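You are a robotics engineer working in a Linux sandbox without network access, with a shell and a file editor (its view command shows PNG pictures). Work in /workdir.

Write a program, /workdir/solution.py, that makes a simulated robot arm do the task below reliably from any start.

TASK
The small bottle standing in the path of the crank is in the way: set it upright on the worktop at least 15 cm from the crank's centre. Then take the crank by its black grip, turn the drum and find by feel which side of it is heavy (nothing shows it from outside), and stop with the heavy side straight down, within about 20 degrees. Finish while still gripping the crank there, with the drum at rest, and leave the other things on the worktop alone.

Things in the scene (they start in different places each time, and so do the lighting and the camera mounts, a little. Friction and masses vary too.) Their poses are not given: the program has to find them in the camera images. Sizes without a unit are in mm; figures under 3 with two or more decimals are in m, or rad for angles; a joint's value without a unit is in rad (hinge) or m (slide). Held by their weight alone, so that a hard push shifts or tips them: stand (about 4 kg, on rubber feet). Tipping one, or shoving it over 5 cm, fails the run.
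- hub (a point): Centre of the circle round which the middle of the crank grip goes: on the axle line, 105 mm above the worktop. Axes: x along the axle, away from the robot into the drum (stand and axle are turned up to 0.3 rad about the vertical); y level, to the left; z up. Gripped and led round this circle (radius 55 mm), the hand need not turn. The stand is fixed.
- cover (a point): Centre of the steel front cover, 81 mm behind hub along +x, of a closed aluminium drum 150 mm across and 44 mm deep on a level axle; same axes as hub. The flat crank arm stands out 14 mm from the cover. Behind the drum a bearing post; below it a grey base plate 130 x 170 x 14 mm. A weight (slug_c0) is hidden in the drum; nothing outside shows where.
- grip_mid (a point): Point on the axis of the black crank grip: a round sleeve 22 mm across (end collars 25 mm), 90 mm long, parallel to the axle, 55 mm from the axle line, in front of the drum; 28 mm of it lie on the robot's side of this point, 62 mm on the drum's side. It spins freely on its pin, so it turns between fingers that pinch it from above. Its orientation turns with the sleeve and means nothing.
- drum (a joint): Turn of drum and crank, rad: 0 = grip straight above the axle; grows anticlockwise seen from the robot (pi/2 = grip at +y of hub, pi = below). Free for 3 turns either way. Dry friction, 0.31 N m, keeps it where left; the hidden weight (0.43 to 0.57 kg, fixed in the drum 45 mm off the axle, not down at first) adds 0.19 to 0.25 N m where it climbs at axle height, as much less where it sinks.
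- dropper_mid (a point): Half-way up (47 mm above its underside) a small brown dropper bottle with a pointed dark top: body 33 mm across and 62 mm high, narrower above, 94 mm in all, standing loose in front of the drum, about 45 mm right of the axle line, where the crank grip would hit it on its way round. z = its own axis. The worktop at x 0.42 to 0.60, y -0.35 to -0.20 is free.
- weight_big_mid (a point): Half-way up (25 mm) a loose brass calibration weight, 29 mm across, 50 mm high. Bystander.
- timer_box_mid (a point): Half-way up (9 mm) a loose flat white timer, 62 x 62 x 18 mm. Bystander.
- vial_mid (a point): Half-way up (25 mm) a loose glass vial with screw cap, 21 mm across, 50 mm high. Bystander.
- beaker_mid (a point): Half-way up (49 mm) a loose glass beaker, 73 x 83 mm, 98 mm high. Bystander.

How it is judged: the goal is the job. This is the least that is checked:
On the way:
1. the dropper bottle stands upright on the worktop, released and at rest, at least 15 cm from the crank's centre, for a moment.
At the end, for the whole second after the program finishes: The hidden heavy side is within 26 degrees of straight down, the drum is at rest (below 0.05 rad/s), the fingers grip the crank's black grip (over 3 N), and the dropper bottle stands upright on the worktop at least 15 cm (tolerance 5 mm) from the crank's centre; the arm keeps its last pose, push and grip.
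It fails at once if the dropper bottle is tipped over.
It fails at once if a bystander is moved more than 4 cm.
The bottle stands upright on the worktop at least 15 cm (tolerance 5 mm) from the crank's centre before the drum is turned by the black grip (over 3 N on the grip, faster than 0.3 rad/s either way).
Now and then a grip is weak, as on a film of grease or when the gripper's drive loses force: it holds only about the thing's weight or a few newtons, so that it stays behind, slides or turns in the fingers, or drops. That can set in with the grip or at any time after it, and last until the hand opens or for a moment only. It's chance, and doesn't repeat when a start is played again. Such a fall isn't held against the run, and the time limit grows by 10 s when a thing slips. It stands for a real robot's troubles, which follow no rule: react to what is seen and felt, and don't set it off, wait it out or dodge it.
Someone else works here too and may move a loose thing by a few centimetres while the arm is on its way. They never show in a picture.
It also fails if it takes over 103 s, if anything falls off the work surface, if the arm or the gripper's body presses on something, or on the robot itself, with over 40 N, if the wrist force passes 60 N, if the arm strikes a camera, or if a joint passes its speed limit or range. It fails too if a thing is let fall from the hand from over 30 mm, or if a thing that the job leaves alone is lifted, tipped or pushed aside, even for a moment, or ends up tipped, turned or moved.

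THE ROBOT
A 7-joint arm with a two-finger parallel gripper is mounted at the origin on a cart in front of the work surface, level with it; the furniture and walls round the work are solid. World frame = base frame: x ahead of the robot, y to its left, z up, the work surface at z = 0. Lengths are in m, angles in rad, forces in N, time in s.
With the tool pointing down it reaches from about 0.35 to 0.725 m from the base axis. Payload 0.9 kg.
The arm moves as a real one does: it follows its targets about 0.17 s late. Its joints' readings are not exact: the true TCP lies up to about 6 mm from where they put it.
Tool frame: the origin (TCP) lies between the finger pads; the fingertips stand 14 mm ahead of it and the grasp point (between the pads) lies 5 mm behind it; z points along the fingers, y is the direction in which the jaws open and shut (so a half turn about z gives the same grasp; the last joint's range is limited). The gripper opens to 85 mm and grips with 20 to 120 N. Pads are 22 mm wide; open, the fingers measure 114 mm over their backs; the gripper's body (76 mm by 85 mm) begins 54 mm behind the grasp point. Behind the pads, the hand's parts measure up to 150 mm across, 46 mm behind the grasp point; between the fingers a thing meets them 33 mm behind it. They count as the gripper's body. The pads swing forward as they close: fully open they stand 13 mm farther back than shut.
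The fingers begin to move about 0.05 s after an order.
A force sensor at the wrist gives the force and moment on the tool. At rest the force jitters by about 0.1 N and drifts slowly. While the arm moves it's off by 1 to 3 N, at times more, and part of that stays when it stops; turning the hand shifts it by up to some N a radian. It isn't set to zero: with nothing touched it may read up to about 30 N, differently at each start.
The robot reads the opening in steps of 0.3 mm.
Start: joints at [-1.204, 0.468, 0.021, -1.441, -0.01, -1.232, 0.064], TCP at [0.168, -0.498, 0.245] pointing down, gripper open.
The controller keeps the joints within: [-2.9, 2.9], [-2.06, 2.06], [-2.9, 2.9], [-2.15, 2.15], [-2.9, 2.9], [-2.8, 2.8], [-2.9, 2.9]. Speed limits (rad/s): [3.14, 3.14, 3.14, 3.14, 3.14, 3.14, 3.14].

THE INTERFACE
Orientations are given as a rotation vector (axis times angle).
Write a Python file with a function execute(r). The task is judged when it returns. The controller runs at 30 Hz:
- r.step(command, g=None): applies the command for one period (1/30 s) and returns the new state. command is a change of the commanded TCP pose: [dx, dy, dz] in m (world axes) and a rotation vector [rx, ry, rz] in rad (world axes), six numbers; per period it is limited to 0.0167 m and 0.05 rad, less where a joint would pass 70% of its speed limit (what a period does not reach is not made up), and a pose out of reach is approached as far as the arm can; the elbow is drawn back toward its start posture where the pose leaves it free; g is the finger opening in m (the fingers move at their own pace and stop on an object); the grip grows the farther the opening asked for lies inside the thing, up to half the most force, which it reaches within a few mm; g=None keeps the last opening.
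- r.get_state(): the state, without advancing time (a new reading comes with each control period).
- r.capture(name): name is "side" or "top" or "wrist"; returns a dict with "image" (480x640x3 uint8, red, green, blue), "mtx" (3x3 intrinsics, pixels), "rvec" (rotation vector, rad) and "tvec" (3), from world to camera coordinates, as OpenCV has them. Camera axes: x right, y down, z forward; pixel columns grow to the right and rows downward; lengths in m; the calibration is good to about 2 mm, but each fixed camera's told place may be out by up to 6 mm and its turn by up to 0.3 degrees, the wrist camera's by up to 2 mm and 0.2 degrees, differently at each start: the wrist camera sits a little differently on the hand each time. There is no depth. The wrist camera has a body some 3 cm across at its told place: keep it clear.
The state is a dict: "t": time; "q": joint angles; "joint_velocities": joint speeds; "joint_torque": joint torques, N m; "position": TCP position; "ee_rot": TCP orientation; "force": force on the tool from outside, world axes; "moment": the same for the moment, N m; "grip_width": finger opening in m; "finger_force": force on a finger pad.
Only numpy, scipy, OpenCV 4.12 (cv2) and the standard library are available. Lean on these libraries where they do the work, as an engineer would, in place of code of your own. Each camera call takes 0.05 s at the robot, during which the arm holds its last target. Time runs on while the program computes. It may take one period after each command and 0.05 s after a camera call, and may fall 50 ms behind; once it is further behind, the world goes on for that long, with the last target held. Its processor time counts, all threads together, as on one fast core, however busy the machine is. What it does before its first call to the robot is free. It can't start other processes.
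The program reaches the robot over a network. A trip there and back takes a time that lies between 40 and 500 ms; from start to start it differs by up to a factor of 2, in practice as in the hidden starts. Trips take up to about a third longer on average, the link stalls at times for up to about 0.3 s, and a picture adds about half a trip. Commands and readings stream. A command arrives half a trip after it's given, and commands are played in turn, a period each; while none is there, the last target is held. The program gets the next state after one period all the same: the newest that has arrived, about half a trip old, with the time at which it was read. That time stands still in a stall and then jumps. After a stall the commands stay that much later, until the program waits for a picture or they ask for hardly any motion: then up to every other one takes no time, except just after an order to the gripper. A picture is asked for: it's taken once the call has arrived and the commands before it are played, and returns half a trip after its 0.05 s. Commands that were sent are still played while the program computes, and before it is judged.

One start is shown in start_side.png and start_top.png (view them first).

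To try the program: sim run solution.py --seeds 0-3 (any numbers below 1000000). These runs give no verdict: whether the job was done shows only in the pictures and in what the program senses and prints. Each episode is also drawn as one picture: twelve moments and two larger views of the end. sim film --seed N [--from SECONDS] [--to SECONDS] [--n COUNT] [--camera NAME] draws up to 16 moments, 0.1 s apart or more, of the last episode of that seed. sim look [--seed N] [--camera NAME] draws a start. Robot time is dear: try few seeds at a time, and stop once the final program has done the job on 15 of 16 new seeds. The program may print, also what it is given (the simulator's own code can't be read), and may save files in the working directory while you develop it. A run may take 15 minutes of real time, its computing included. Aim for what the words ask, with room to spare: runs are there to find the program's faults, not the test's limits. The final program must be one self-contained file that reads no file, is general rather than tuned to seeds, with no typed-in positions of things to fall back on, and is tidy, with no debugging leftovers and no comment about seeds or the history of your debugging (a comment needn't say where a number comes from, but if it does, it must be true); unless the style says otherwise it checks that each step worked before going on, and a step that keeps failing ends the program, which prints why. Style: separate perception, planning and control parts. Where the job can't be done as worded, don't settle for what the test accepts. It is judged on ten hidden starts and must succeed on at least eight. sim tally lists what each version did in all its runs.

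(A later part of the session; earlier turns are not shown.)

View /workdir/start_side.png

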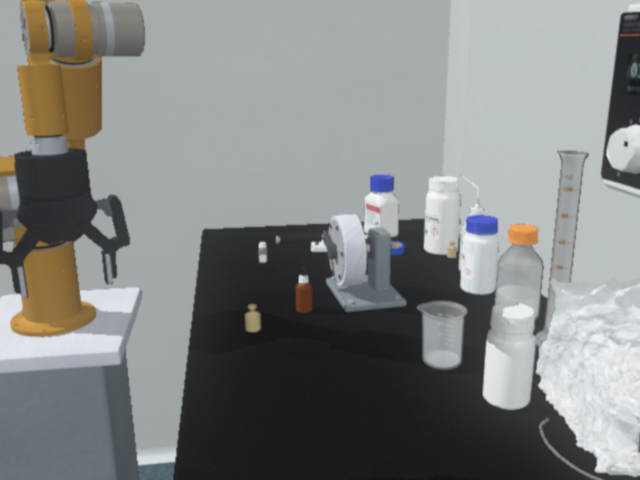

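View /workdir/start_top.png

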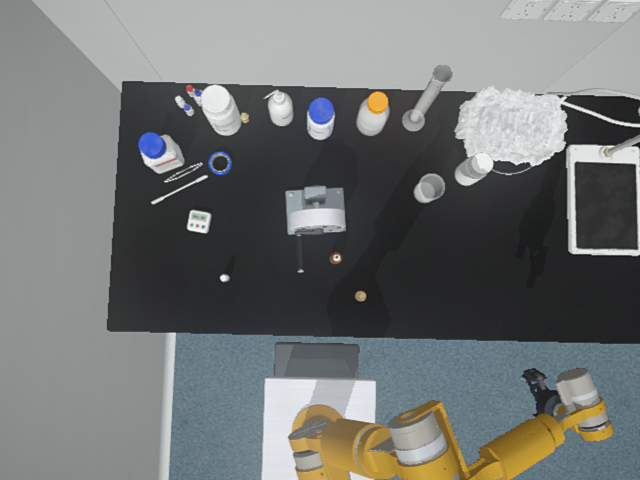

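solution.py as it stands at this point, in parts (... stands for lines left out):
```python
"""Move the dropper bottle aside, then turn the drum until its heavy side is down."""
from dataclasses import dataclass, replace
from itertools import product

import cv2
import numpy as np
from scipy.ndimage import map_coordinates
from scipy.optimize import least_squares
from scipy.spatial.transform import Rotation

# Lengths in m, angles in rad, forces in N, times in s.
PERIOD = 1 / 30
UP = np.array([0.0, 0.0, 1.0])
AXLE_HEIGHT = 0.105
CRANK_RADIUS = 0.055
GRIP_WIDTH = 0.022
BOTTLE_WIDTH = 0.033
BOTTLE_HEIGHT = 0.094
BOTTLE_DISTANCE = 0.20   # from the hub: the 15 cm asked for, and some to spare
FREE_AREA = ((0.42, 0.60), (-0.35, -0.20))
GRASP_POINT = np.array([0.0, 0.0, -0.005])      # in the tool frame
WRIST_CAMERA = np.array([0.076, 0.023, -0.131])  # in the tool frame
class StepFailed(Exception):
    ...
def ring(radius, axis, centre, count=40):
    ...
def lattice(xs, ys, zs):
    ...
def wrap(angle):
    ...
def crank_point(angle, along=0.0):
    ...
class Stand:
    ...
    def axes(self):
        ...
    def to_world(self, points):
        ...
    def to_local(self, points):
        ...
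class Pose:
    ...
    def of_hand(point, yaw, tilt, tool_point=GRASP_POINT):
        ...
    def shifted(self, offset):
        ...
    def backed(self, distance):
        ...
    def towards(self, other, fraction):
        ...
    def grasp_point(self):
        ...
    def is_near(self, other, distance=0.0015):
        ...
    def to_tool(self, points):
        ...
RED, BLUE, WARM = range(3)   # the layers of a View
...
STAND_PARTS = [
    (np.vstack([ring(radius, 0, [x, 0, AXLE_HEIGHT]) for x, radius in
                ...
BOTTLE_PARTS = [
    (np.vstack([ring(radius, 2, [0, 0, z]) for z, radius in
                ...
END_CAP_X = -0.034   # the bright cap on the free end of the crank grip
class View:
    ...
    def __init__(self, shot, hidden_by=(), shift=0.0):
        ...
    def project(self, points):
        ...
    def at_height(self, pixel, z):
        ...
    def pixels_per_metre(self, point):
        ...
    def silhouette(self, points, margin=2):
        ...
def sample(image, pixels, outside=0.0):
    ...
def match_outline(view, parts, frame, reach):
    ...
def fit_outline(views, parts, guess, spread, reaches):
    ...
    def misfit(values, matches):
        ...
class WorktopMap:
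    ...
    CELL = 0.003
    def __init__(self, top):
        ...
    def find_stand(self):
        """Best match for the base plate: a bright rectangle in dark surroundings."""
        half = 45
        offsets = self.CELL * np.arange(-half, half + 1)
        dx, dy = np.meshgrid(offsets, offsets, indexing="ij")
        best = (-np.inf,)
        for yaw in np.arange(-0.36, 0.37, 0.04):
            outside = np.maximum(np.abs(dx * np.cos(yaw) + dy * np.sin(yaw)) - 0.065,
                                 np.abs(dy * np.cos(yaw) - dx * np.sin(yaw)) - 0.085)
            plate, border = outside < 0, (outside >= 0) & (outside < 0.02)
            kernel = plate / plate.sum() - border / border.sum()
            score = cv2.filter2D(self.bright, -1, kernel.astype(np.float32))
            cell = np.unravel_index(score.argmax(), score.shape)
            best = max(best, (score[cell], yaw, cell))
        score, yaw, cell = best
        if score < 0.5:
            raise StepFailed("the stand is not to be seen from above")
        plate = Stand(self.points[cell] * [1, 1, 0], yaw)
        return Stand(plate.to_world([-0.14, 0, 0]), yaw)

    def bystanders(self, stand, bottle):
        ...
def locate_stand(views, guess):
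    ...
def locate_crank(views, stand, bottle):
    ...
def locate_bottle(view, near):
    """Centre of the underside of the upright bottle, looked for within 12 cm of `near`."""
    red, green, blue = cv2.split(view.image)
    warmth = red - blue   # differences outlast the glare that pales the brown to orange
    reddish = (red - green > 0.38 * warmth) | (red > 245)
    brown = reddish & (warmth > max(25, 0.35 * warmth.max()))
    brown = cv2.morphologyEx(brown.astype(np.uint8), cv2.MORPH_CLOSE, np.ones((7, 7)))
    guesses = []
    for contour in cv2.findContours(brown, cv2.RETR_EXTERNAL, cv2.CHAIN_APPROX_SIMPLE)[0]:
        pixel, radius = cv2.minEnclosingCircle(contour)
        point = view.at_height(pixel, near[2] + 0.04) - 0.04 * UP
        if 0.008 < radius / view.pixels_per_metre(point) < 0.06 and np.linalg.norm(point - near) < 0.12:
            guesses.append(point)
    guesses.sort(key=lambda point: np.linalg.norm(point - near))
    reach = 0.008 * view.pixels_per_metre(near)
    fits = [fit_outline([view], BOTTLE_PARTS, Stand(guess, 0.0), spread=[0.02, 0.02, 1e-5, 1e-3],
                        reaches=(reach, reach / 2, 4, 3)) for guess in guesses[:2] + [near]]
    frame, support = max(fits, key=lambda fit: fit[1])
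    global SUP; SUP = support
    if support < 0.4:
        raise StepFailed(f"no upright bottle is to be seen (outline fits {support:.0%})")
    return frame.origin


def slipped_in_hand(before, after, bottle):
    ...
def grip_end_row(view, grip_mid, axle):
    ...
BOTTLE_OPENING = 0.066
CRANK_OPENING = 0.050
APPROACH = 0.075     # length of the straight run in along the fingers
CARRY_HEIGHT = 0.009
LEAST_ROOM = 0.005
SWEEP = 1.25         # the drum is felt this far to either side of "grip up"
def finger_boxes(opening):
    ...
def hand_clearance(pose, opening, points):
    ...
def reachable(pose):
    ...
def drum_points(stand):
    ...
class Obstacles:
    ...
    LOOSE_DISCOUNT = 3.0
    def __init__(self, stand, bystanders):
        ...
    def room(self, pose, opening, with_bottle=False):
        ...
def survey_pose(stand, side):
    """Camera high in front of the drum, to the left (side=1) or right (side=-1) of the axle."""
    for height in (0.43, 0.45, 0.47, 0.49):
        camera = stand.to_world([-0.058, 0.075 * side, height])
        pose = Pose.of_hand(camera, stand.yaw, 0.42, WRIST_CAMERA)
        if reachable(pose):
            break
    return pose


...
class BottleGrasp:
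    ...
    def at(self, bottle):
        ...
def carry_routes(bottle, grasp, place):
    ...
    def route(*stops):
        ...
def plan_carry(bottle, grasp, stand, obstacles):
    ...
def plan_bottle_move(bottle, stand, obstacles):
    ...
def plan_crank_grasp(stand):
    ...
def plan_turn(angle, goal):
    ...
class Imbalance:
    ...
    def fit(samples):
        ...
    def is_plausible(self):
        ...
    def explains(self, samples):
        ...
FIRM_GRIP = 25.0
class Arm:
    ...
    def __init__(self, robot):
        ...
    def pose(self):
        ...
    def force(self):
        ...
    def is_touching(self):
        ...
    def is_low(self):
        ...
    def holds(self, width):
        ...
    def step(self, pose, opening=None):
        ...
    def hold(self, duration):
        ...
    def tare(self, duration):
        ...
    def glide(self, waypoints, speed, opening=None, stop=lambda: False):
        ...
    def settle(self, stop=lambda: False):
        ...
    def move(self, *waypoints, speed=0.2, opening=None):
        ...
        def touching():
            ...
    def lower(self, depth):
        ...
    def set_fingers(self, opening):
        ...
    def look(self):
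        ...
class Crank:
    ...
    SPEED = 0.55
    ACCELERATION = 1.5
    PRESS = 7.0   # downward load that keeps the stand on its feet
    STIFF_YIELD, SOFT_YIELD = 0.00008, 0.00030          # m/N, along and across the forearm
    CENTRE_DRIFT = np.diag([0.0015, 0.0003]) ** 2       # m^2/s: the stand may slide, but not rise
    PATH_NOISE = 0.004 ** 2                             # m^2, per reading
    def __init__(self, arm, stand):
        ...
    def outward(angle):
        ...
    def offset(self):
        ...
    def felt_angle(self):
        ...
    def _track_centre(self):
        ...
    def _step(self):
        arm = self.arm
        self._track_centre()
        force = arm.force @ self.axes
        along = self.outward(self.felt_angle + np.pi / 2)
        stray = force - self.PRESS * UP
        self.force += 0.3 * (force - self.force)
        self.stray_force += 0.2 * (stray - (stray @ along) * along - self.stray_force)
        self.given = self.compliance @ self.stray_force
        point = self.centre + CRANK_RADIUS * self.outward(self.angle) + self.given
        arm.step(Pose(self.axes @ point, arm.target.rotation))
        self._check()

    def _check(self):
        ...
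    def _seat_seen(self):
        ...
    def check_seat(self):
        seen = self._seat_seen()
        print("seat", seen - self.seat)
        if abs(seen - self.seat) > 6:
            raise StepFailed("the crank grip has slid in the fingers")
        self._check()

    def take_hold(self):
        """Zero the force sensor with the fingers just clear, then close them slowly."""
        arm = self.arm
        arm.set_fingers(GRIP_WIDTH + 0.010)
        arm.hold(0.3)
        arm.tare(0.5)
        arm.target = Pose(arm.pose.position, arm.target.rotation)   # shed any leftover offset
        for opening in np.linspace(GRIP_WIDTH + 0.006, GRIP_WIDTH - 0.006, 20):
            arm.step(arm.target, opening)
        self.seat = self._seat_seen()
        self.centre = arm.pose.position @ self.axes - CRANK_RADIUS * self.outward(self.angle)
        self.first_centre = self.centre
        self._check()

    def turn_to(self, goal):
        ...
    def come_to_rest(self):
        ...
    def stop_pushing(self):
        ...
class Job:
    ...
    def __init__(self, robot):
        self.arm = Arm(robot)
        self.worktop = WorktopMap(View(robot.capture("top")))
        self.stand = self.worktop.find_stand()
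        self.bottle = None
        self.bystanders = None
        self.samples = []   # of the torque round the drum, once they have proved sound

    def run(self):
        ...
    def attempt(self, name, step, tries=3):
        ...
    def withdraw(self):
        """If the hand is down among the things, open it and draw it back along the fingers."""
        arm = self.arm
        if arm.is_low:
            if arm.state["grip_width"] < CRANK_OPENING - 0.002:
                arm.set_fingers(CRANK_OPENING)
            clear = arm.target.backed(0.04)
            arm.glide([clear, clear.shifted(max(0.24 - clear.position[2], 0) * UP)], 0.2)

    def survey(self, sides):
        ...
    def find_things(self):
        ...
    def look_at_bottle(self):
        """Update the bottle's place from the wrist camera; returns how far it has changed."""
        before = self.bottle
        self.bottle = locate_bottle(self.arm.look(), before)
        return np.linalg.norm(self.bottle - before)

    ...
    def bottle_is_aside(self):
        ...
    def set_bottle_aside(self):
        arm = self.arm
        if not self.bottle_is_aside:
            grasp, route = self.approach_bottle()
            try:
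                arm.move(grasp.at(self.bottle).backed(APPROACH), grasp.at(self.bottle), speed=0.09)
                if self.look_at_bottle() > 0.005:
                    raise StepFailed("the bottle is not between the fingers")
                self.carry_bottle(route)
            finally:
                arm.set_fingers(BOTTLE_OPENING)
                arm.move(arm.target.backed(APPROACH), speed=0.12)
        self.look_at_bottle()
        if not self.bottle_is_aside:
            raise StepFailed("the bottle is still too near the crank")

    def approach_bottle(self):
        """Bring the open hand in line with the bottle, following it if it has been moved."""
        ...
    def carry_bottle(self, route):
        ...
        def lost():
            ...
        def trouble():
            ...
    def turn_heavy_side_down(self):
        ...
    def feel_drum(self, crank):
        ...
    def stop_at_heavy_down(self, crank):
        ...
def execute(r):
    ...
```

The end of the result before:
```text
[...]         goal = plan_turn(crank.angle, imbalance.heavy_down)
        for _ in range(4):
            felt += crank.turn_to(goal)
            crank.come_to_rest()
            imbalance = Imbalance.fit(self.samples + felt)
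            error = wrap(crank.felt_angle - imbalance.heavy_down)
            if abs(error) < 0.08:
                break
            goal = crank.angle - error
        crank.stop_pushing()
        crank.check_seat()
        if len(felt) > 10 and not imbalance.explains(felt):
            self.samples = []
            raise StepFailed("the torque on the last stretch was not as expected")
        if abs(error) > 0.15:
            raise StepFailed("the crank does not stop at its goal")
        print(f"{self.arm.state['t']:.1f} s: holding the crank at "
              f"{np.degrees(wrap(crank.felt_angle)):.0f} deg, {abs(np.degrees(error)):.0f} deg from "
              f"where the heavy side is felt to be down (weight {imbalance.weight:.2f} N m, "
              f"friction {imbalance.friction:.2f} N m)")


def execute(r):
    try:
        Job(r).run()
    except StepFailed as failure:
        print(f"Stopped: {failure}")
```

```bash
cd /workdir; python3 - <<'E'
import re
s=open('solution.py').read()
s=re.sub(r'\n *print\("(found|again|grasp|in hand|seat|fit %).*','',s)
s=s.replace("    global SUP; SUP = support\n","")
s=s.replace('''        seen = self._seat_seen()
        if abs(seen - self.seat) > 6:''','''        if abs(self._seat_seen() - self.seat) > 6:''')
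s=s.replace('''        self.given = self.compliance @ self.stray_force
        point = self.centre + CRANK_RADIUS * self.outward(self.angle) + self.given
''','''        point = (self.centre + CRANK_RADIUS * self.outward(self.angle)
                 + self.compliance @ self.stray_force)
''')
s=s.replace("clear = arm.target.backed(0.04)","clear = arm.target.backed(APPROACH)")
s=s.replace('''        self.bottle = None
''','''        self.bottle = None
        self.bottle_in_sight = True
''')
s=s.replace('''        before = self.bottle
        self.bottle = locate_bottle(self.arm.look(), before)
''','''        before, self.bottle_in_sight = self.bottle, False
        self.bottle = locate_bottle(self.arm.look(), before)
        self.bottle_in_sight = True
''')
s=s.replace('''        arm = self.arm
        if not self.bottle_is_aside:
''','''        arm = self.arm
        if not self.bottle_in_sight:
            self.withdraw()
            arm.move(survey_pose(Stand(self.bottle, self.stand.yaw), side=0))
            self.look_at_bottle()
        if not self.bottle_is_aside:
''')
s=s.replace('''            raise StepFailed("the bottle is still too near the crank")
''','''            raise StepFailed("the bottle is still too near the crank")
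        print(f"{arm.state['t']:.1f} s: the bottle stands upright "
              f"{100 * np.linalg.norm(self.bottle - self.stand.origin):.0f} cm from the crank")
''')
s=s.replace("to the left (side=1) or right (side=-1) of the axle.","left of (side=1), over (0) or right of (-1) the axle.")
s=s.replace('''"""Move the dropper bottle aside, then turn the drum until its heavy side is down."""''','''"""Move the dropper bottle aside, then turn the drum until its heavy side is down.

Perception fits outline models of the stand and the bottle to the camera pictures.
Planning picks collision-free hand poses and finds the heavy side from the torque felt.
Control moves the arm and leads the crank. The task part runs, checks and retries the steps.
"""''')
open('solution.py','w').write(s)
E
sed -i 's/hasattr(o,"given")/o.first_centre is not None/; s/ given=o.given.copy(),//' wrap.txt
cat solution.py; awk 'length>100' solution.py
python3 - <<'E'
import pickle,glob,numpy as np
for f in sorted(glob.glob('/workdir/data/r_*'))[-16:]:
    log,p=pickle.load(open(f,'rb'));a,b,c=[x['s'] for x in p[-3:]]
    print(f[-13:],'mm/s %.2f %.2f'%(np.linalg.norm(b['position']-a['position'])/(b['t']-a['t'])*1e3,np.linalg.norm(c['position']-b['position'])/(c['t']-b['t'])*1e3),round(c['finger_force']),(c['force']-log[-1].get('zero',0)).round(1))
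E
```

```bash
cd /workdir; for s in $(seq 20 49); do p=$(sim look --seed $s --camera top | sed 's/picture: //'); mv $p looks/top_$s.png; done; cat > an18.py <<'E'
import pickle,glob,re
src=open('solution.py').read().replace("        if score < 0.5:","        self.score = score\n        if score < 0.5:");exec(src)
c=pickle.load(open(glob.glob('data/p0*')[0],'rb'))['top']
for s in range(50):
    m=WorktopMap(View(dict(c,image=cv2.imread('looks/top_%d.png'%s)[...,::-1])));st=m.find_stand()
    print(s,'%.2f'%m.score,st.origin[:2].round(2),'%.2f'%st.yaw,len(m.bystanders(st,st.to_world([0,-.045,0])))//3,end=' | ' if s%3<2 else '\n')
E
python3 an18.py
```

```text
"""Move the dropper bottle aside, then turn the drum until its heavy side is down.

Perception fits outline models of the stand and the bottle to the camera pictures.
Planning picks collision-free hand poses and finds the heavy side from the torque felt.
Control moves the arm and leads the crank. The task part runs, checks and retries the steps.
"""
from dataclasses import dataclass, replace
from itertools import product

import cv2
import numpy as np
from scipy.ndimage import map_coordinates
from scipy.optimize import least_squares
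from scipy.spatial.transform import Rotation

# Lengths in m, angles in rad, forces in N, times in s.
PERIOD = 1 / 30
UP = np.array([0.0, 0.0, 1.0])

AXLE_HEIGHT = 0.105
CRANK_RADIUS = 0.055
GRIP_WIDTH = 0.022
BOTTLE_WIDTH = 0.033
BOTTLE_HEIGHT = 0.094
BOTTLE_DISTANCE = 0.20   # from the hub: the 15 cm asked for, and some to spare
FREE_AREA = ((0.42, 0.60), (-0.35, -0.20))

GRASP_POINT = np.array([0.0, 0.0, -0.005])      # in the tool frame
WRIST_CAMERA = np.array([0.076, 0.023, -0.131])  # in the tool frame


class StepFailed(Exception):
    """A step did not work."""


# ------------------------------------------------------------------ geometry

def ring(radius, axis, centre, count=40):
    """Points of a circle round the x (axis=0) or z (axis=2) direction."""
    angles = np.linspace(0, 2 * np.pi, count, endpoint=False)
    circle = radius * np.c_[np.cos(angles), np.sin(angles)]
    return np.insert(circle, axis, 0.0, axis=1) + centre


def lattice(xs, ys, zs):
    return np.stack(np.meshgrid(xs, ys, zs), axis=-1).reshape(-1, 3).astype(float)


def wrap(angle):
    return (angle + np.pi) % (2 * np.pi) - np.pi


def crank_point(angle, along=0.0):
    """Point on the grip's axis in the stand frame."""
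    return np.stack(np.broadcast_arrays(along, CRANK_RADIUS * np.sin(angle),
                                        AXLE_HEIGHT + CRANK_RADIUS * np.cos(angle)), axis=-1)


@dataclass
class Stand:
    """The stand frame: origin on the worktop under the hub, x along the axle."""
    origin: np.ndarray
    yaw: float
    crank: float = 0.0

    @property
    def axes(self):
        return Rotation.from_euler("z", self.yaw).as_matrix()

    def to_world(self, points):
        return np.asarray(points) @ self.axes.T + self.origin

    def to_local(self, points):
        return (np.asarray(points) - self.origin) @ self.axes


@dataclass
class Pose:
    position: np.ndarray
    rotation: Rotation

    @staticmethod
    def of_hand(point, yaw, tilt, tool_point=GRASP_POINT):
        """Fingers down, then tilted towards `yaw`, with `tool_point` at `point`."""
        rotation = Rotation.from_euler("ZYX", [yaw, -tilt, np.pi])
        return Pose(np.asarray(point) - rotation.apply(tool_point), rotation)

    def shifted(self, offset):
        return Pose(self.position + offset, self.rotation)

    def backed(self, distance):
        return self.shifted(self.rotation.apply([0, 0, -distance]))

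    def towards(self, other, fraction):
        turn = (other.rotation * self.rotation.inv()).as_rotvec()
        return Pose(self.position + fraction * (other.position - self.position),
                    Rotation.from_rotvec(fraction * turn) * self.rotation)

    @property
    def grasp_point(self):
        return self.position + self.rotation.apply(GRASP_POINT)

    def is_near(self, other, distance=0.0015):
        return (np.linalg.norm(self.position - other.position) < distance
                and (self.rotation * other.rotation.inv()).magnitude() < 0.008)

    def to_tool(self, points):
        return (points - self.position) @ self.rotation.as_matrix()


# ---------------------------------------------------------------- perception

RED, BLUE, WARM = range(3)   # the layers of a View

# Convex parts, each with the layer in which it is brighter than what surrounds it.
STAND_PARTS = [
    (np.vstack([ring(radius, 0, [x, 0, AXLE_HEIGHT]) for x, radius in
                ((0.080, 0.073), (0.082, 0.075), (0.122, 0.075), (0.124, 0.073))]), RED),
    (lattice([0.076, 0.204], [-0.084, 0.084], [0.002, 0.012]), RED),
    (lattice([0.158, 0.190], [-0.028, 0.028], [0.014, 0.138]), RED),
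]
BOTTLE_PARTS = [
    (np.vstack([ring(radius, 2, [0, 0, z]) for z, radius in
                ((0.002, 0.0165), (0.050, 0.0165), (0.060, 0.012))]), WARM),
    (np.vstack([ring(0.010, 2, [0, 0, z]) for z in (0.062, 0.074)]), BLUE),
]
END_CAP_X = -0.034   # the bright cap on the free end of the crank grip


class View:
    """A picture with its calibration."""

    def __init__(self, shot, hidden_by=(), shift=0.0):
        self.image = cv2.GaussianBlur(shot["image"].astype(np.float32), (0, 0), 0.8)
        red, _, blue = cv2.split(self.image)
        self.layers = [red, blue, red - 0.5 * blue]
        self.worktop = [np.percentile(layer[::4, ::4], 40) for layer in self.layers]
        self.mtx = np.asarray(shot["mtx"])
        self.rotation = Rotation.from_rotvec(shot["rvec"]).as_matrix()
        self.centre = -self.rotation.T @ np.asarray(shot["tvec"]) + shift
        self.hidden = np.zeros(self.image.shape[:2], np.uint8)
        for points in hidden_by:
            self.hidden |= self.silhouette(points)

    def project(self, points):
        rays = (points - self.centre) @ self.rotation.T @ self.mtx.T
        return rays[..., :2] / rays[..., 2:]

    def at_height(self, pixel, z):
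        ray = self.rotation.T @ np.linalg.solve(self.mtx, [*pixel, 1.0])
        return self.centre + ray * (z - self.centre[2]) / ray[2]

    def pixels_per_metre(self, point):
        return self.mtx[0, 0] / np.linalg.norm(point - self.centre)

    def silhouette(self, points, margin=2):
        hull = cv2.convexHull(np.round(self.project(points)).astype(np.int32))
        mask = cv2.fillConvexPoly(np.zeros_like(self.hidden), hull, 1)
        return cv2.polylines(mask, [hull], True, 1, 2 * margin + 1)


def sample(image, pixels, outside=0.0):
    return map_coordinates(image, [pixels[..., 1], pixels[..., 0]], order=1, cval=outside)


def match_outline(view, parts, frame, reach):
    """Pair points on the parts' outlines with the nearest strong edge, up to `reach` px away.

    Returns model points, edge pixels, outward normals and the number of points tried.
    """
    masks = [view.silhouette(frame.to_world(points)) for points, _ in parts]
    steps = np.arange(-reach - 1, reach + 1.01, 0.25)
    matches, tried = [], 0
    for index, (points, layer) in enumerate(parts):
        corners = view.project(frame.to_world(points))
        hull = cv2.convexHull(corners.astype(np.float32), returnPoints=False).ravel()
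        hull = np.r_[hull, hull[0]]
        sides = np.diff(corners[hull], axis=0)
        lengths = np.linalg.norm(sides, axis=1)
        starts = np.r_[0, np.cumsum(lengths)]
        along = np.arange(1, starts[-1], 4.0)
        side = np.searchsorted(starts, along) - 1
        fraction = ((along - starts[side]) / lengths[side])[:, None]
        model = points[hull[side]] * (1 - fraction) + points[hull[side + 1]] * fraction
        normals = sides[side, ::-1] * [1, -1] / lengths[side, None]
        pixels = view.project(frame.to_world(model))

        covered = view.hidden.copy()
        for other, (_, other_layer) in enumerate(parts):
            if other != index and other_layer == layer:
                covered |= masks[other]
        visible = sample(covered, pixels, outside=1) == 0
        model, pixels, normals = model[visible], pixels[visible], normals[visible]

        profile = sample(view.layers[layer],
                         pixels[:, None] + steps[:, None] * normals[:, None], outside=np.nan)
        profile = np.maximum(profile, view.worktop[layer])   # shadows on the worktop are not edges
        contrast = np.nan_to_num(profile[:, :-8] - profile[:, 8:])
        # A wide search wants the step down to the dark worktop, not shading within the part.
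        score = contrast if reach <= 4 else contrast / np.nan_to_num(profile[:, 8:], nan=1.0)
        best = score.argmax(axis=1)
        found = contrast[np.arange(len(best)), best] > 12
        edges = pixels + steps[best + 4, None] * normals
        matches.append(np.c_[model, edges, normals][found])
        tried += len(model)
    matches = np.vstack(matches)
    return matches[:, :3], matches[:, 3:5], matches[:, 5:], tried


def fit_outline(views, parts, guess, spread, reaches):
    """Fit x, y, z and yaw of a model to its outlines; `spread` is the trust in the guess.

    Returns the fitted frame and the share of the visible outline that lies on an edge.
    """
    start = values = np.r_[guess.origin, guess.yaw]

    def misfit(values, matches):
        frame = Stand(values[:3], values[3])
        return np.concatenate([
            np.sum((view.project(frame.to_world(model)) - edges) * normals, axis=1)
            for view, (model, edges, normals, _) in zip(views, matches)])

    for reach in reaches:
        matches = [match_outline(view, parts, Stand(values[:3], values[3]), reach) for view in views]
        values = least_squares(lambda v: np.r_[misfit(v, matches), (v - start) / spread], values,
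                               loss="soft_l1", f_scale=max(0.6, reach / 8), x_scale=0.01,
                               max_nfev=12).x
    tried = sum(match[3] for match in matches)
    support = np.sum(np.abs(misfit(values, matches)) < 2.0) / max(tried, 25)
    return Stand(values[:3], values[3]), support


class WorktopMap:
    """The top camera's picture as a plan of the bright things within the arm's reach."""
    CELL = 0.003

    def __init__(self, top):
        xs, ys = np.arange(0.30, 0.88, self.CELL), np.arange(-0.45, 0.45, self.CELL)
        self.points = np.stack(np.broadcast_arrays(xs[:, None], ys[None, :], 0.012), axis=-1)
        plan = sample(top.layers[RED], top.project(self.points)).astype(np.uint8)
        dark = np.median(plan)
        self.bright = (plan > dark + 0.22 * (np.percentile(plan, 98) - dark)).astype(np.float32)

    def find_stand(self):
        """Best match for the base plate: a bright rectangle in dark surroundings."""
        half = 45
        offsets = self.CELL * np.arange(-half, half + 1)
        dx, dy = np.meshgrid(offsets, offsets, indexing="ij")
        best = (-np.inf,)
        for yaw in np.arange(-0.36, 0.37, 0.04):
            outside = np.maximum(np.abs(dx * np.cos(yaw) + dy * np.sin(yaw)) - 0.065,
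                                 np.abs(dy * np.cos(yaw) - dx * np.sin(yaw)) - 0.085)
            plate, border = outside < 0, (outside >= 0) & (outside < 0.02)
            kernel = plate / plate.sum() - border / border.sum()
            score = cv2.filter2D(self.bright, -1, kernel.astype(np.float32))
            cell = np.unravel_index(score.argmax(), score.shape)
            best = max(best, (score[cell], yaw, cell))
        score, yaw, cell = best
        if score < 0.5:
            raise StepFailed("the stand is not to be seen from above")
        plate = Stand(self.points[cell] * [1, 1, 0], yaw)
        return Stand(plate.to_world([-0.14, 0, 0]), yaw)

    def bystanders(self, stand, bottle):
        """Outlines of everything else, as columns as high as the highest loose thing."""
        outline = self.bright > cv2.erode(self.bright, None)
        points = self.points[outline][::2]
        x, y, _ = stand.to_local(points).T
        on_stand = (x > -0.06) & (x < 0.26) & (np.abs(y) < 0.11)
        on_bottle = np.linalg.norm((points - bottle)[:, :2], axis=1) < 0.03
        points = points[~on_stand & ~on_bottle] * [1, 1, 0]
        return np.vstack([points + z * UP for z in (0.02, 0.06, 0.10)])


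def locate_stand(views, guess):
    stand, support = fit_outline(views, STAND_PARTS, guess, spread=[0.02, 0.02, 0.005, 0.1],
                                 reaches=(30, 18, 8, 4, 3))
    if support < 0.45:
        raise StepFailed(f"the stand's outline does not fit ({support:.0%})")
    return stand


def locate_crank(views, stand, bottle):
    """The crank angle at which the grip's bright end cap is seen in all the views."""
    angles = np.linspace(-np.pi, np.pi, 720, endpoint=False)
    caps = stand.to_world(crank_point(angles, END_CAP_X))
    score = np.ones_like(angles)
    for view in views:
        white = (view.image.min(axis=2) - view.worktop[RED]) * (view.hidden == 0)
        for points, _ in BOTTLE_PARTS:
            white *= view.silhouette(points + bottle, margin=4) == 0
        bright = white > np.clip(0.45 * sample(white, view.project(caps)).max(), 20, 70)
        blur = 0.005 * view.pixels_per_metre(caps.mean(axis=0))
        score *= sample(cv2.GaussianBlur(bright.astype(np.float32), (0, 0), blur),
                        view.project(caps))
    if score.max() ** (1 / len(views)) < 0.12:
        raise StepFailed("the end of the crank grip is not to be seen")
    return angles[score.argmax()]


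def locate_bottle(view, near):
    """Centre of the underside of the upright bottle, looked for within 12 cm of `near`."""
    red, green, blue = cv2.split(view.image)
    warmth = red - blue   # differences outlast the glare that pales the brown to orange
    reddish = (red - green > 0.38 * warmth) | (red > 245)
    brown = reddish & (warmth > max(25, 0.35 * warmth.max()))
    brown = cv2.morphologyEx(brown.astype(np.uint8), cv2.MORPH_CLOSE, np.ones((7, 7)))
    guesses = []
    for contour in cv2.findContours(brown, cv2.RETR_EXTERNAL, cv2.CHAIN_APPROX_SIMPLE)[0]:
        pixel, radius = cv2.minEnclosingCircle(contour)
        point = view.at_height(pixel, near[2] + 0.04) - 0.04 * UP
        if 0.008 < radius / view.pixels_per_metre(point) < 0.06 and np.linalg.norm(point - near) < 0.12:
            guesses.append(point)
    guesses.sort(key=lambda point: np.linalg.norm(point - near))
    reach = 0.008 * view.pixels_per_metre(near)
    fits = [fit_outline([view], BOTTLE_PARTS, Stand(guess, 0.0), spread=[0.02, 0.02, 1e-5, 1e-3],
                        reaches=(reach, reach / 2, 4, 3)) for guess in guesses[:2] + [near]]
    frame, support = max(fits, key=lambda fit: fit[1])
    if support < 0.4:
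        raise StepFailed(f"no upright bottle is to be seen (outline fits {support:.0%})")
    return frame.origin


def slipped_in_hand(before, after, bottle):
    """Whether the bottle's top has moved in the wrist picture since it stood at `bottle`."""
    u, v = np.round(before.project(bottle + 0.075 * UP)).astype(int)
    half, margin = 36, 14
    patch = cv2.getRectSubPix(before.layers[BLUE], (2 * half,) * 2, (int(u), int(v)))
    window = cv2.getRectSubPix(after.layers[BLUE], (2 * (half + margin),) * 2, (int(u), int(v)))
    _, likeness, _, corner = cv2.minMaxLoc(cv2.matchTemplate(window, patch, cv2.TM_CCOEFF_NORMED))
    return likeness < 0.5 or np.linalg.norm(np.subtract(corner, margin)) > 3.5


def grip_end_row(view, grip_mid, axle):
    """Picture row of the held crank grip's far end; it changes if the grip slides in the hand."""
    u, v = np.round(view.project(grip_mid + 0.062 * axle + 0.0125 * UP)).astype(int)
    column = np.log(view.image[v - 30:v + 30, u - 6:u + 7].mean(axis=(1, 2)) + 10)
< truncated lines 338-661 >
...nward load that keeps the stand on its feet
    STIFF_YIELD, SOFT_YIELD = 0.00008, 0.00030          # m/N, along and across the forearm
    CENTRE_DRIFT = np.diag([0.0015, 0.0003]) ** 2       # m^2/s: the stand may slide, but not rise
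    PATH_NOISE = 0.004 ** 2                             # m^2, per reading

    def __init__(self, arm, stand):
        self.arm = arm
        self.axes = stand.axes
        self.angle = wrap(stand.crank)
        self.centre = None         # like the forces below, in the stand's axes
        self.first_centre = None
        along = self.outward(self.angle + np.pi / 2)[1:]   # an error in the angle seen lies this way
        self.centre_variance = 0.0007 ** 2 * np.eye(2) + 0.002 ** 2 * np.outer(along, along)
        self.force = np.zeros(3)
        self.stray_force = np.zeros(3)
        self.seat = None
        bearing = stand.origin * [1, 1, 0] / np.linalg.norm(stand.origin[:2])
        forearm = (0.6 * bearing - 0.8 * UP) @ self.axes
        self.compliance = (self.SOFT_YIELD * np.eye(3)
                           + (self.STIFF_YIELD - self.SOFT_YIELD) * np.outer(forearm, forearm))

    @staticmethod
    def outward(angle):
        return np.array([0.0, np.sin(angle), np.cos(angle)])

    @property
    def offset(self):
        return self.arm.state["position"] @ self.axes - self.centre

    @property
    def felt_angle(self):
        return self.angle + wrap(np.arctan2(*self.offset[1:]) - self.angle)

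    def _track_centre(self):
        """Kalman filter across the axle, plain smoothing along it."""
        offset, radial = self.offset, self.outward(self.felt_angle)[1:]
        variance = self.centre_variance + self.CENTRE_DRIFT * PERIOD
        gain = variance @ radial / (radial @ variance @ radial + self.PATH_NOISE)
        self.centre_variance = variance - np.outer(gain, radial @ variance)
        self.centre = self.centre + np.r_[offset[0] * PERIOD / 0.7,
                                          gain * (offset[1:] @ radial - CRANK_RADIUS)]

    def _step(self):
        arm = self.arm
        self._track_centre()
        force = arm.force @ self.axes
        along = self.outward(self.felt_angle + np.pi / 2)
        stray = force - self.PRESS * UP
        self.force += 0.3 * (force - self.force)
        self.stray_force += 0.2 * (stray - (stray @ along) * along - self.stray_force)
        point = (self.centre + CRANK_RADIUS * self.outward(self.angle)
                 + self.compliance @ self.stray_force)
        arm.step(Pose(self.axes @ point, arm.target.rotation))
        self._check()

    def _check(self):
        if not self.arm.holds(GRIP_WIDTH):
            raise StepFailed("the hold on the crank grip is weak or lost")
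        if self.force[2] < -15.5:
            raise StepFailed("the hand is lifting the stand")
        if abs(self.force[1]) > 20 or np.linalg.norm(self.force) > 35:
            raise StepFailed("the crank binds")
        if np.linalg.norm(self.centre - self.first_centre) > 0.010:
            raise StepFailed("the hand has left the circle: the grip or the stand is sliding")

    def _seat_seen(self):
        view = self.arm.look()
        return grip_end_row(view, self.arm.pose.grasp_point, self.axes[:, 0])

    def check_seat(self):
        if abs(self._seat_seen() - self.seat) > 6:
            raise StepFailed("the crank grip has slid in the fingers")
        self._check()

    def take_hold(self):
        """Zero the force sensor with the fingers just clear, then close them slowly."""
        arm = self.arm
        arm.set_fingers(GRIP_WIDTH + 0.010)
        arm.hold(0.3)
        arm.tare(0.5)
        arm.target = Pose(arm.pose.position, arm.target.rotation)   # shed any leftover offset
        for opening in np.linspace(GRIP_WIDTH + 0.006, GRIP_WIDTH - 0.006, 20):
            arm.step(arm.target, opening)
        self.seat = self._seat_seen()
        self.centre = arm.pose.position @ self.axes - CRANK_RADIUS * self.outward(self.angle)
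        self.first_centre = self.centre
        self._check()

    def turn_to(self, goal):
        """Turn to the goal; returns samples (angle, direction, torque) from the way there."""
        direction, speed = np.sign(goal - self.angle), 0.0
        samples, rearmost = [], np.inf
        while (left := abs(goal - self.angle)) > 1e-6:
            speed = min(self.SPEED, speed + self.ACCELERATION * PERIOD,
                        np.sqrt(2 * self.ACCELERATION * left))
            self.angle += direction * min(speed * PERIOD, left)
            self._step()
            angle = self.felt_angle
            rearmost = min(rearmost, direction * angle)
            if direction * angle > rearmost + 0.06:   # readings come late: wait for the motion
                push = -self.arm.force @ self.axes @ self.outward(angle + np.pi / 2)
                samples.append((angle, direction, CRANK_RADIUS * push))
        return samples

    def come_to_rest(self):
        """Stay at the commanded angle until the crank has stopped."""
        angles = []
        while len(angles) < 24 or np.ptp(angles[-10:]) > 0.006:
            if len(angles) * PERIOD > 3.0:
                raise StepFailed("the crank does not come to rest")
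            self._step()
            angles.append(self.felt_angle)

    def stop_pushing(self):
        """Command the very pose the hand is in, so that the servos build up no more force."""
        self.arm.step(Pose(self.arm.pose.position, self.arm.target.rotation))


# ---------------------------------------------------------------------- task

class Job:
    """The steps of the task, and what is known about the scene so far."""

    def __init__(self, robot):
        self.arm = Arm(robot)
        self.worktop = WorktopMap(View(robot.capture("top")))
        self.stand = self.worktop.find_stand()
        self.bottle = None
        self.bottle_in_sight = True
        self.bystanders = None
        self.samples = []   # of the torque round the drum, once they have proved sound

    def run(self):
        self.attempt("find the crank and the bottle", self.find_things)
        self.attempt("set the bottle aside", self.set_bottle_aside, tries=5)
        self.attempt("turn the heavy side down", self.turn_heavy_side_down, tries=4)

    def attempt(self, name, step, tries=3):
        for _ in range(tries):
            try:
                return step()
            except StepFailed as failure:
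                print(f"{self.arm.state['t']:.1f} s, trying to {name}: {failure}")
        raise StepFailed(f"could not {name} in {tries} tries")

    def withdraw(self):
        """If the hand is down among the things, open it and draw it back along the fingers."""
        arm = self.arm
        if arm.is_low:
            if arm.state["grip_width"] < CRANK_OPENING - 0.002:
                arm.set_fingers(CRANK_OPENING)
            clear = arm.target.backed(APPROACH)
            arm.glide([clear, clear.shifted(max(0.24 - clear.position[2], 0) * UP)], 0.2)

    def survey(self, sides):
        """Locate the stand from two sides; returns the views."""
        self.withdraw()
        views = []
        for side in sides:
            self.arm.move(survey_pose(self.stand, side), speed=0.25)
            views.append(self.arm.look())
        self.stand = locate_stand(views, self.stand)
        return views

    def find_things(self):
        views = self.survey((1, -1))
        self.bottle = locate_bottle(views[-1], self.stand.origin)
        self.stand.crank = locate_crank(views, self.stand, self.bottle)
        self.bystanders = self.worktop.bystanders(self.stand, self.bottle)

    def look_at_bottle(self):
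        """Update the bottle's place from the wrist camera; returns how far it has changed."""
        before, self.bottle_in_sight = self.bottle, False
        self.bottle = locate_bottle(self.arm.look(), before)
        self.bottle_in_sight = True
        return np.linalg.norm(self.bottle - before)

    @property
    def bottle_is_aside(self):
        return np.linalg.norm(self.bottle - self.stand.origin) > BOTTLE_DISTANCE

    def set_bottle_aside(self):
        arm = self.arm
        if not self.bottle_in_sight:
            self.withdraw()
            arm.move(survey_pose(Stand(self.bottle, self.stand.yaw), side=0))
            self.look_at_bottle()
        if not self.bottle_is_aside:
            grasp, route = self.approach_bottle()
            try:
                arm.move(grasp.at(self.bottle).backed(APPROACH), grasp.at(self.bottle), speed=0.09)
                if self.look_at_bottle() > 0.005:
                    raise StepFailed("the bottle is not between the fingers")
                self.carry_bottle(route)
            finally:
                arm.set_fingers(BOTTLE_OPENING)
                arm.move(arm.target.backed(APPROACH), speed=0.12)
        self.look_at_bottle()
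        if not self.bottle_is_aside:
            raise StepFailed("the bottle is still too near the crank")
        print(f"{arm.state['t']:.1f} s: the bottle stands upright "
              f"{100 * np.linalg.norm(self.bottle - self.stand.origin):.0f} cm from the crank")

    def approach_bottle(self):
        """Bring the open hand in line with the bottle, following it if it has been moved."""
        arm = self.arm
        obstacles = Obstacles(self.stand, self.bystanders)
        for _ in range(3):
            grasp, route = plan_bottle_move(self.bottle, self.stand, obstacles)
            ready = grasp.at(self.bottle).backed(APPROACH)
            if not ready.is_near(arm.target, distance=0.008):
                way_out = [arm.target.backed(APPROACH)] if arm.is_low else []
                arm.move(*way_out, ready.backed(APPROACH), ready, opening=BOTTLE_OPENING)
            if self.look_at_bottle() < 0.006:
                return grasp, route
        raise StepFailed("the bottle does not stay in one place")

    def carry_bottle(self, route):
        """Grip the bottle, carry it and set it down; on trouble, set it down where it is."""
        arm = self.arm
        arm.tare(0.1)
        arm.set_fingers(BOTTLE_WIDTH - 0.006)
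        arm.hold(0.15)
        gripped = arm.look()
        if not arm.holds(BOTTLE_WIDTH):
            raise StepFailed("the grip on the bottle is weak")
        # The closed jaws have centred the bottle, so any offset seen now is the camera's.
        self.bottle = locate_bottle(gripped, self.bottle)
        offset = arm.pose.to_tool(self.bottle)[1]
        arm.camera_error = np.clip(arm.camera_error + offset, -0.004, 0.004)

        def lost():
            return not arm.holds(BOTTLE_WIDTH)

        def trouble():
            return lost() or arm.is_touching

        lift = arm.target.shifted(CARRY_HEIGHT * UP)
        try:
            if (not (arm.glide([lift], 0.03, stop=lost) and arm.settle(lost))
                    or slipped_in_hand(gripped, arm.look(), self.bottle)):
                raise StepFailed("the bottle slipped as it was lifted")
            if not (arm.glide(route, 0.11, stop=trouble) and arm.settle(trouble)):
                raise StepFailed("the bottle slipped or touched something on the way")
        finally:
            arm.settle()
            arm.lower(arm.target.position[2] - lift.position[2] + CARRY_HEIGHT)
            self.bottle = np.r_[arm.target.grasp_point[:2], self.bottle[2]]

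    def turn_heavy_side_down(self):
        arm = self.arm
        views = self.survey((-1, 1))
        self.stand.crank = locate_crank(views, self.stand, self.bottle)
        pose = plan_crank_grasp(self.stand)
        arm.move(pose.backed(APPROACH), opening=CRANK_OPENING)
        arm.move(pose, speed=0.09)
        crank = Crank(arm, self.stand)
        crank.take_hold()

        if not self.samples:
            self.feel_drum(crank)
        self.stop_at_heavy_down(crank)

    def feel_drum(self, crank):
        """Swing over the top and back: friction changes sign between the two, the weight doesn't."""
        first = -SWEEP if crank.angle > 0 else SWEEP
        samples = crank.turn_to(first) + crank.turn_to(-first)
        crank.come_to_rest()
        crank.check_seat()
        imbalance = Imbalance.fit(samples)
        if not (imbalance.is_plausible and imbalance.explains(samples)):
            raise StepFailed("the torque felt is not that of friction and a hidden weight")
        self.samples = samples

    def stop_at_heavy_down(self, crank):
        """Turn to where the heavy side should be down, refining that by the feel on the way."""
        imbalance, felt = Imbalance.fit(self.samples), []
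        goal = plan_turn(crank.angle, imbalance.heavy_down)
        for _ in range(4):
            felt += crank.turn_to(goal)
            crank.come_to_rest()
            imbalance = Imbalance.fit(self.samples + felt)
            error = wrap(crank.felt_angle - imbalance.heavy_down)
            if abs(error) < 0.08:
                break
            goal = crank.angle - error
        crank.stop_pushing()
        crank.check_seat()
        if len(felt) > 10 and not imbalance.explains(felt):
            self.samples = []
            raise StepFailed("the torque on the last stretch was not as expected")
        if abs(error) > 0.15:
            raise StepFailed("the crank does not stop at its goal")
        print(f"{self.arm.state['t']:.1f} s: holding the crank at "
              f"{np.degrees(wrap(crank.felt_angle)):.0f} deg, {abs(np.degrees(error)):.0f} deg from "
              f"where the heavy side is felt to be down (weight {imbalance.weight:.2f} N m, "
              f"friction {imbalance.friction:.2f} N m)")


def execute(r):
    try:
        Job(r).run()
    except StepFailed as failure:
        print(f"Stopped: {failure}")
        matches = [match_outline(view, parts, Stand(values[:3], values[3]), reach) for view in views]
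        if 0.008 < radius / view.pixels_per_metre(point) < 0.06 and np.linalg.norm(point - near) < 0.12:
        along = self.outward(self.angle + np.pi / 2)[1:]   # an error in the angle seen lies this way
        """Swing over the top and back: friction changes sign between the two, the weight doesn't."""
              f"{np.degrees(wrap(crank.felt_angle)):.0f} deg, {abs(np.degrees(error)):.0f} deg from "
217381402.pkl mm/s 0.15 0.03 61 [0.4 0.4 5.4]
217381428.pkl mm/s 1.28 0.25 60 [ 2.1  3.2 -2.3]
217385186.pkl mm/s 0.46 0.05 61 [-1.1 -0.3  9.8]
217385543.pkl mm/s 0.06 0.04 61 [0.7 0.1 7.9]
217440989.pkl mm/s 2.52 1.45 0 [-4.7 -2.3 -6.2]
217455956.pkl mm/s 1.05 0.19 60 [4.1 3.9 2. ]
217462601.pkl mm/s 0.15 0.02 61 [0.  2.8 7.2]
217469352.pkl mm/s 0.66 0.02 61 [1.2 0.1 6.8]
217494323.pkl mm/s 1.48 0.02 61 [ 2.  -0.3  7.1]
217518570.pkl mm/s 0.02 0.03 61 [1.1 2.1 7.3]
217519530.pkl mm/s 0.08 0.01 61 [ 0.4 -0.9  9. ]
217527109.pkl mm/s 0.10 0.01 61 [1.2 0.9 5.3]
217736384.pkl mm/s 0.28 0.09 60 [ 1.6  6.1 -3.1]
217804997.pkl mm/s 0.35 0.20 60 [3.7 3.5 2.9]
217876146.pkl mm/s 0.85 0.05 59 [-4.5  2.3  9.9]
217961730.pkl mm/s 0.22 0.02 59 [-2.5 -0.5  9.4]
```

```text
0 0.85 [0.56 0.04] -0.28 456 | 1 0.84 [0.57 0.14] 0.28 468 | 2 0.88 [0.54 0.06] -0.24 438
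3 0.89 [0.52 0.  ] 0.08 450 | 4 0.83 [0.57 0.11] -0.24 434 | 5 0.85 [0.57 0.14] -0.12 443
6 0.86 [0.56 0.05] -0.08 457 | 7 0.80 [0.58 0.19] -0.16 389 | 8 0.86 [0.52 0.15] 0.20 413
9 0.83 [ 0.58 -0.  ] 0.16 446 | 10 0.88 [0.59 0.06] -0.20 439 | 11 0.86 [0.5 0.1] -0.28 458
12 0.88 [0.53 0.19] -0.24 436 | 13 0.79 [0.6  0.14] -0.12 504 | 14 0.84 [0.56 0.02] 0.24 459
15 0.80 [0.57 0.15] -0.28 432 | 16 0.86 [0.56 0.06] -0.08 412 | 17 0.79 [0.6  0.01] -0.08 432
18 0.89 [0.54 0.13] -0.28 449 | 19 0.87 [0.54 0.18] -0.24 427 | 20 0.90 [0.53 0.07] 0.04 401
21 0.88 [0.56 0.13] -0.28 492 | 22 0.90 [0.51 0.  ] 0.08 483 | 23 0.87 [0.58 0.14] -0.28 401
24 0.84 [0.55 0.04] -0.00 425 | 25 0.86 [ 0.52 -0.  ] -0.08 371 | 26 0.89 [0.54 0.01] 0.12 427
27 0.88 [0.58 0.06] -0.12 468 | 28 0.79 [0.59 0.2 ] -0.28 359 | 29 0.91 [0.49 0.09] -0.16 475
30 0.91 [0.54 0.04] 0.04 483 | 31 0.81 [ 0.59 -0.  ] -0.00 430 | 32 0.88 [0.51 0.1 ] -0.08 424
33 0.89 [0.52 0.09] -0.16 496 | 34 0.87 [0.52 0.13] 0.12 454 | 35 0.88 [0.53 0.04] 0.28 415
36 0.88 [0.5  0.04] -0.04 460 | 37 0.85 [0.56 0.08] 0.08 464 | 38 0.85 [0.53 0.  ] 0.08 453
39 0.88 [0.56 0.08] -0.12 517 | 40 0.83 [0.57 0.11] -0.28 446 | 41 0.74 [0.56 0.1 ] 0.16 540
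42 0.83 [0.55 0.05] 0.08 461 | 43 0.85 [ 0.58 -0.04] 0.24 455 | 44 0.88 [ 0.52 -0.02] 0.28 417
45 0.85 [0.54 0.06] 0.20 421 | 46 0.81 [ 0.6  -0.03] 0.08 482 | 47 0.81 [0.58 0.13] -0.20 429
48 0.89 [0.52 0.07] 0.16 459 | 49 0.88 [0.53 0.07] 0.04 487 |
```

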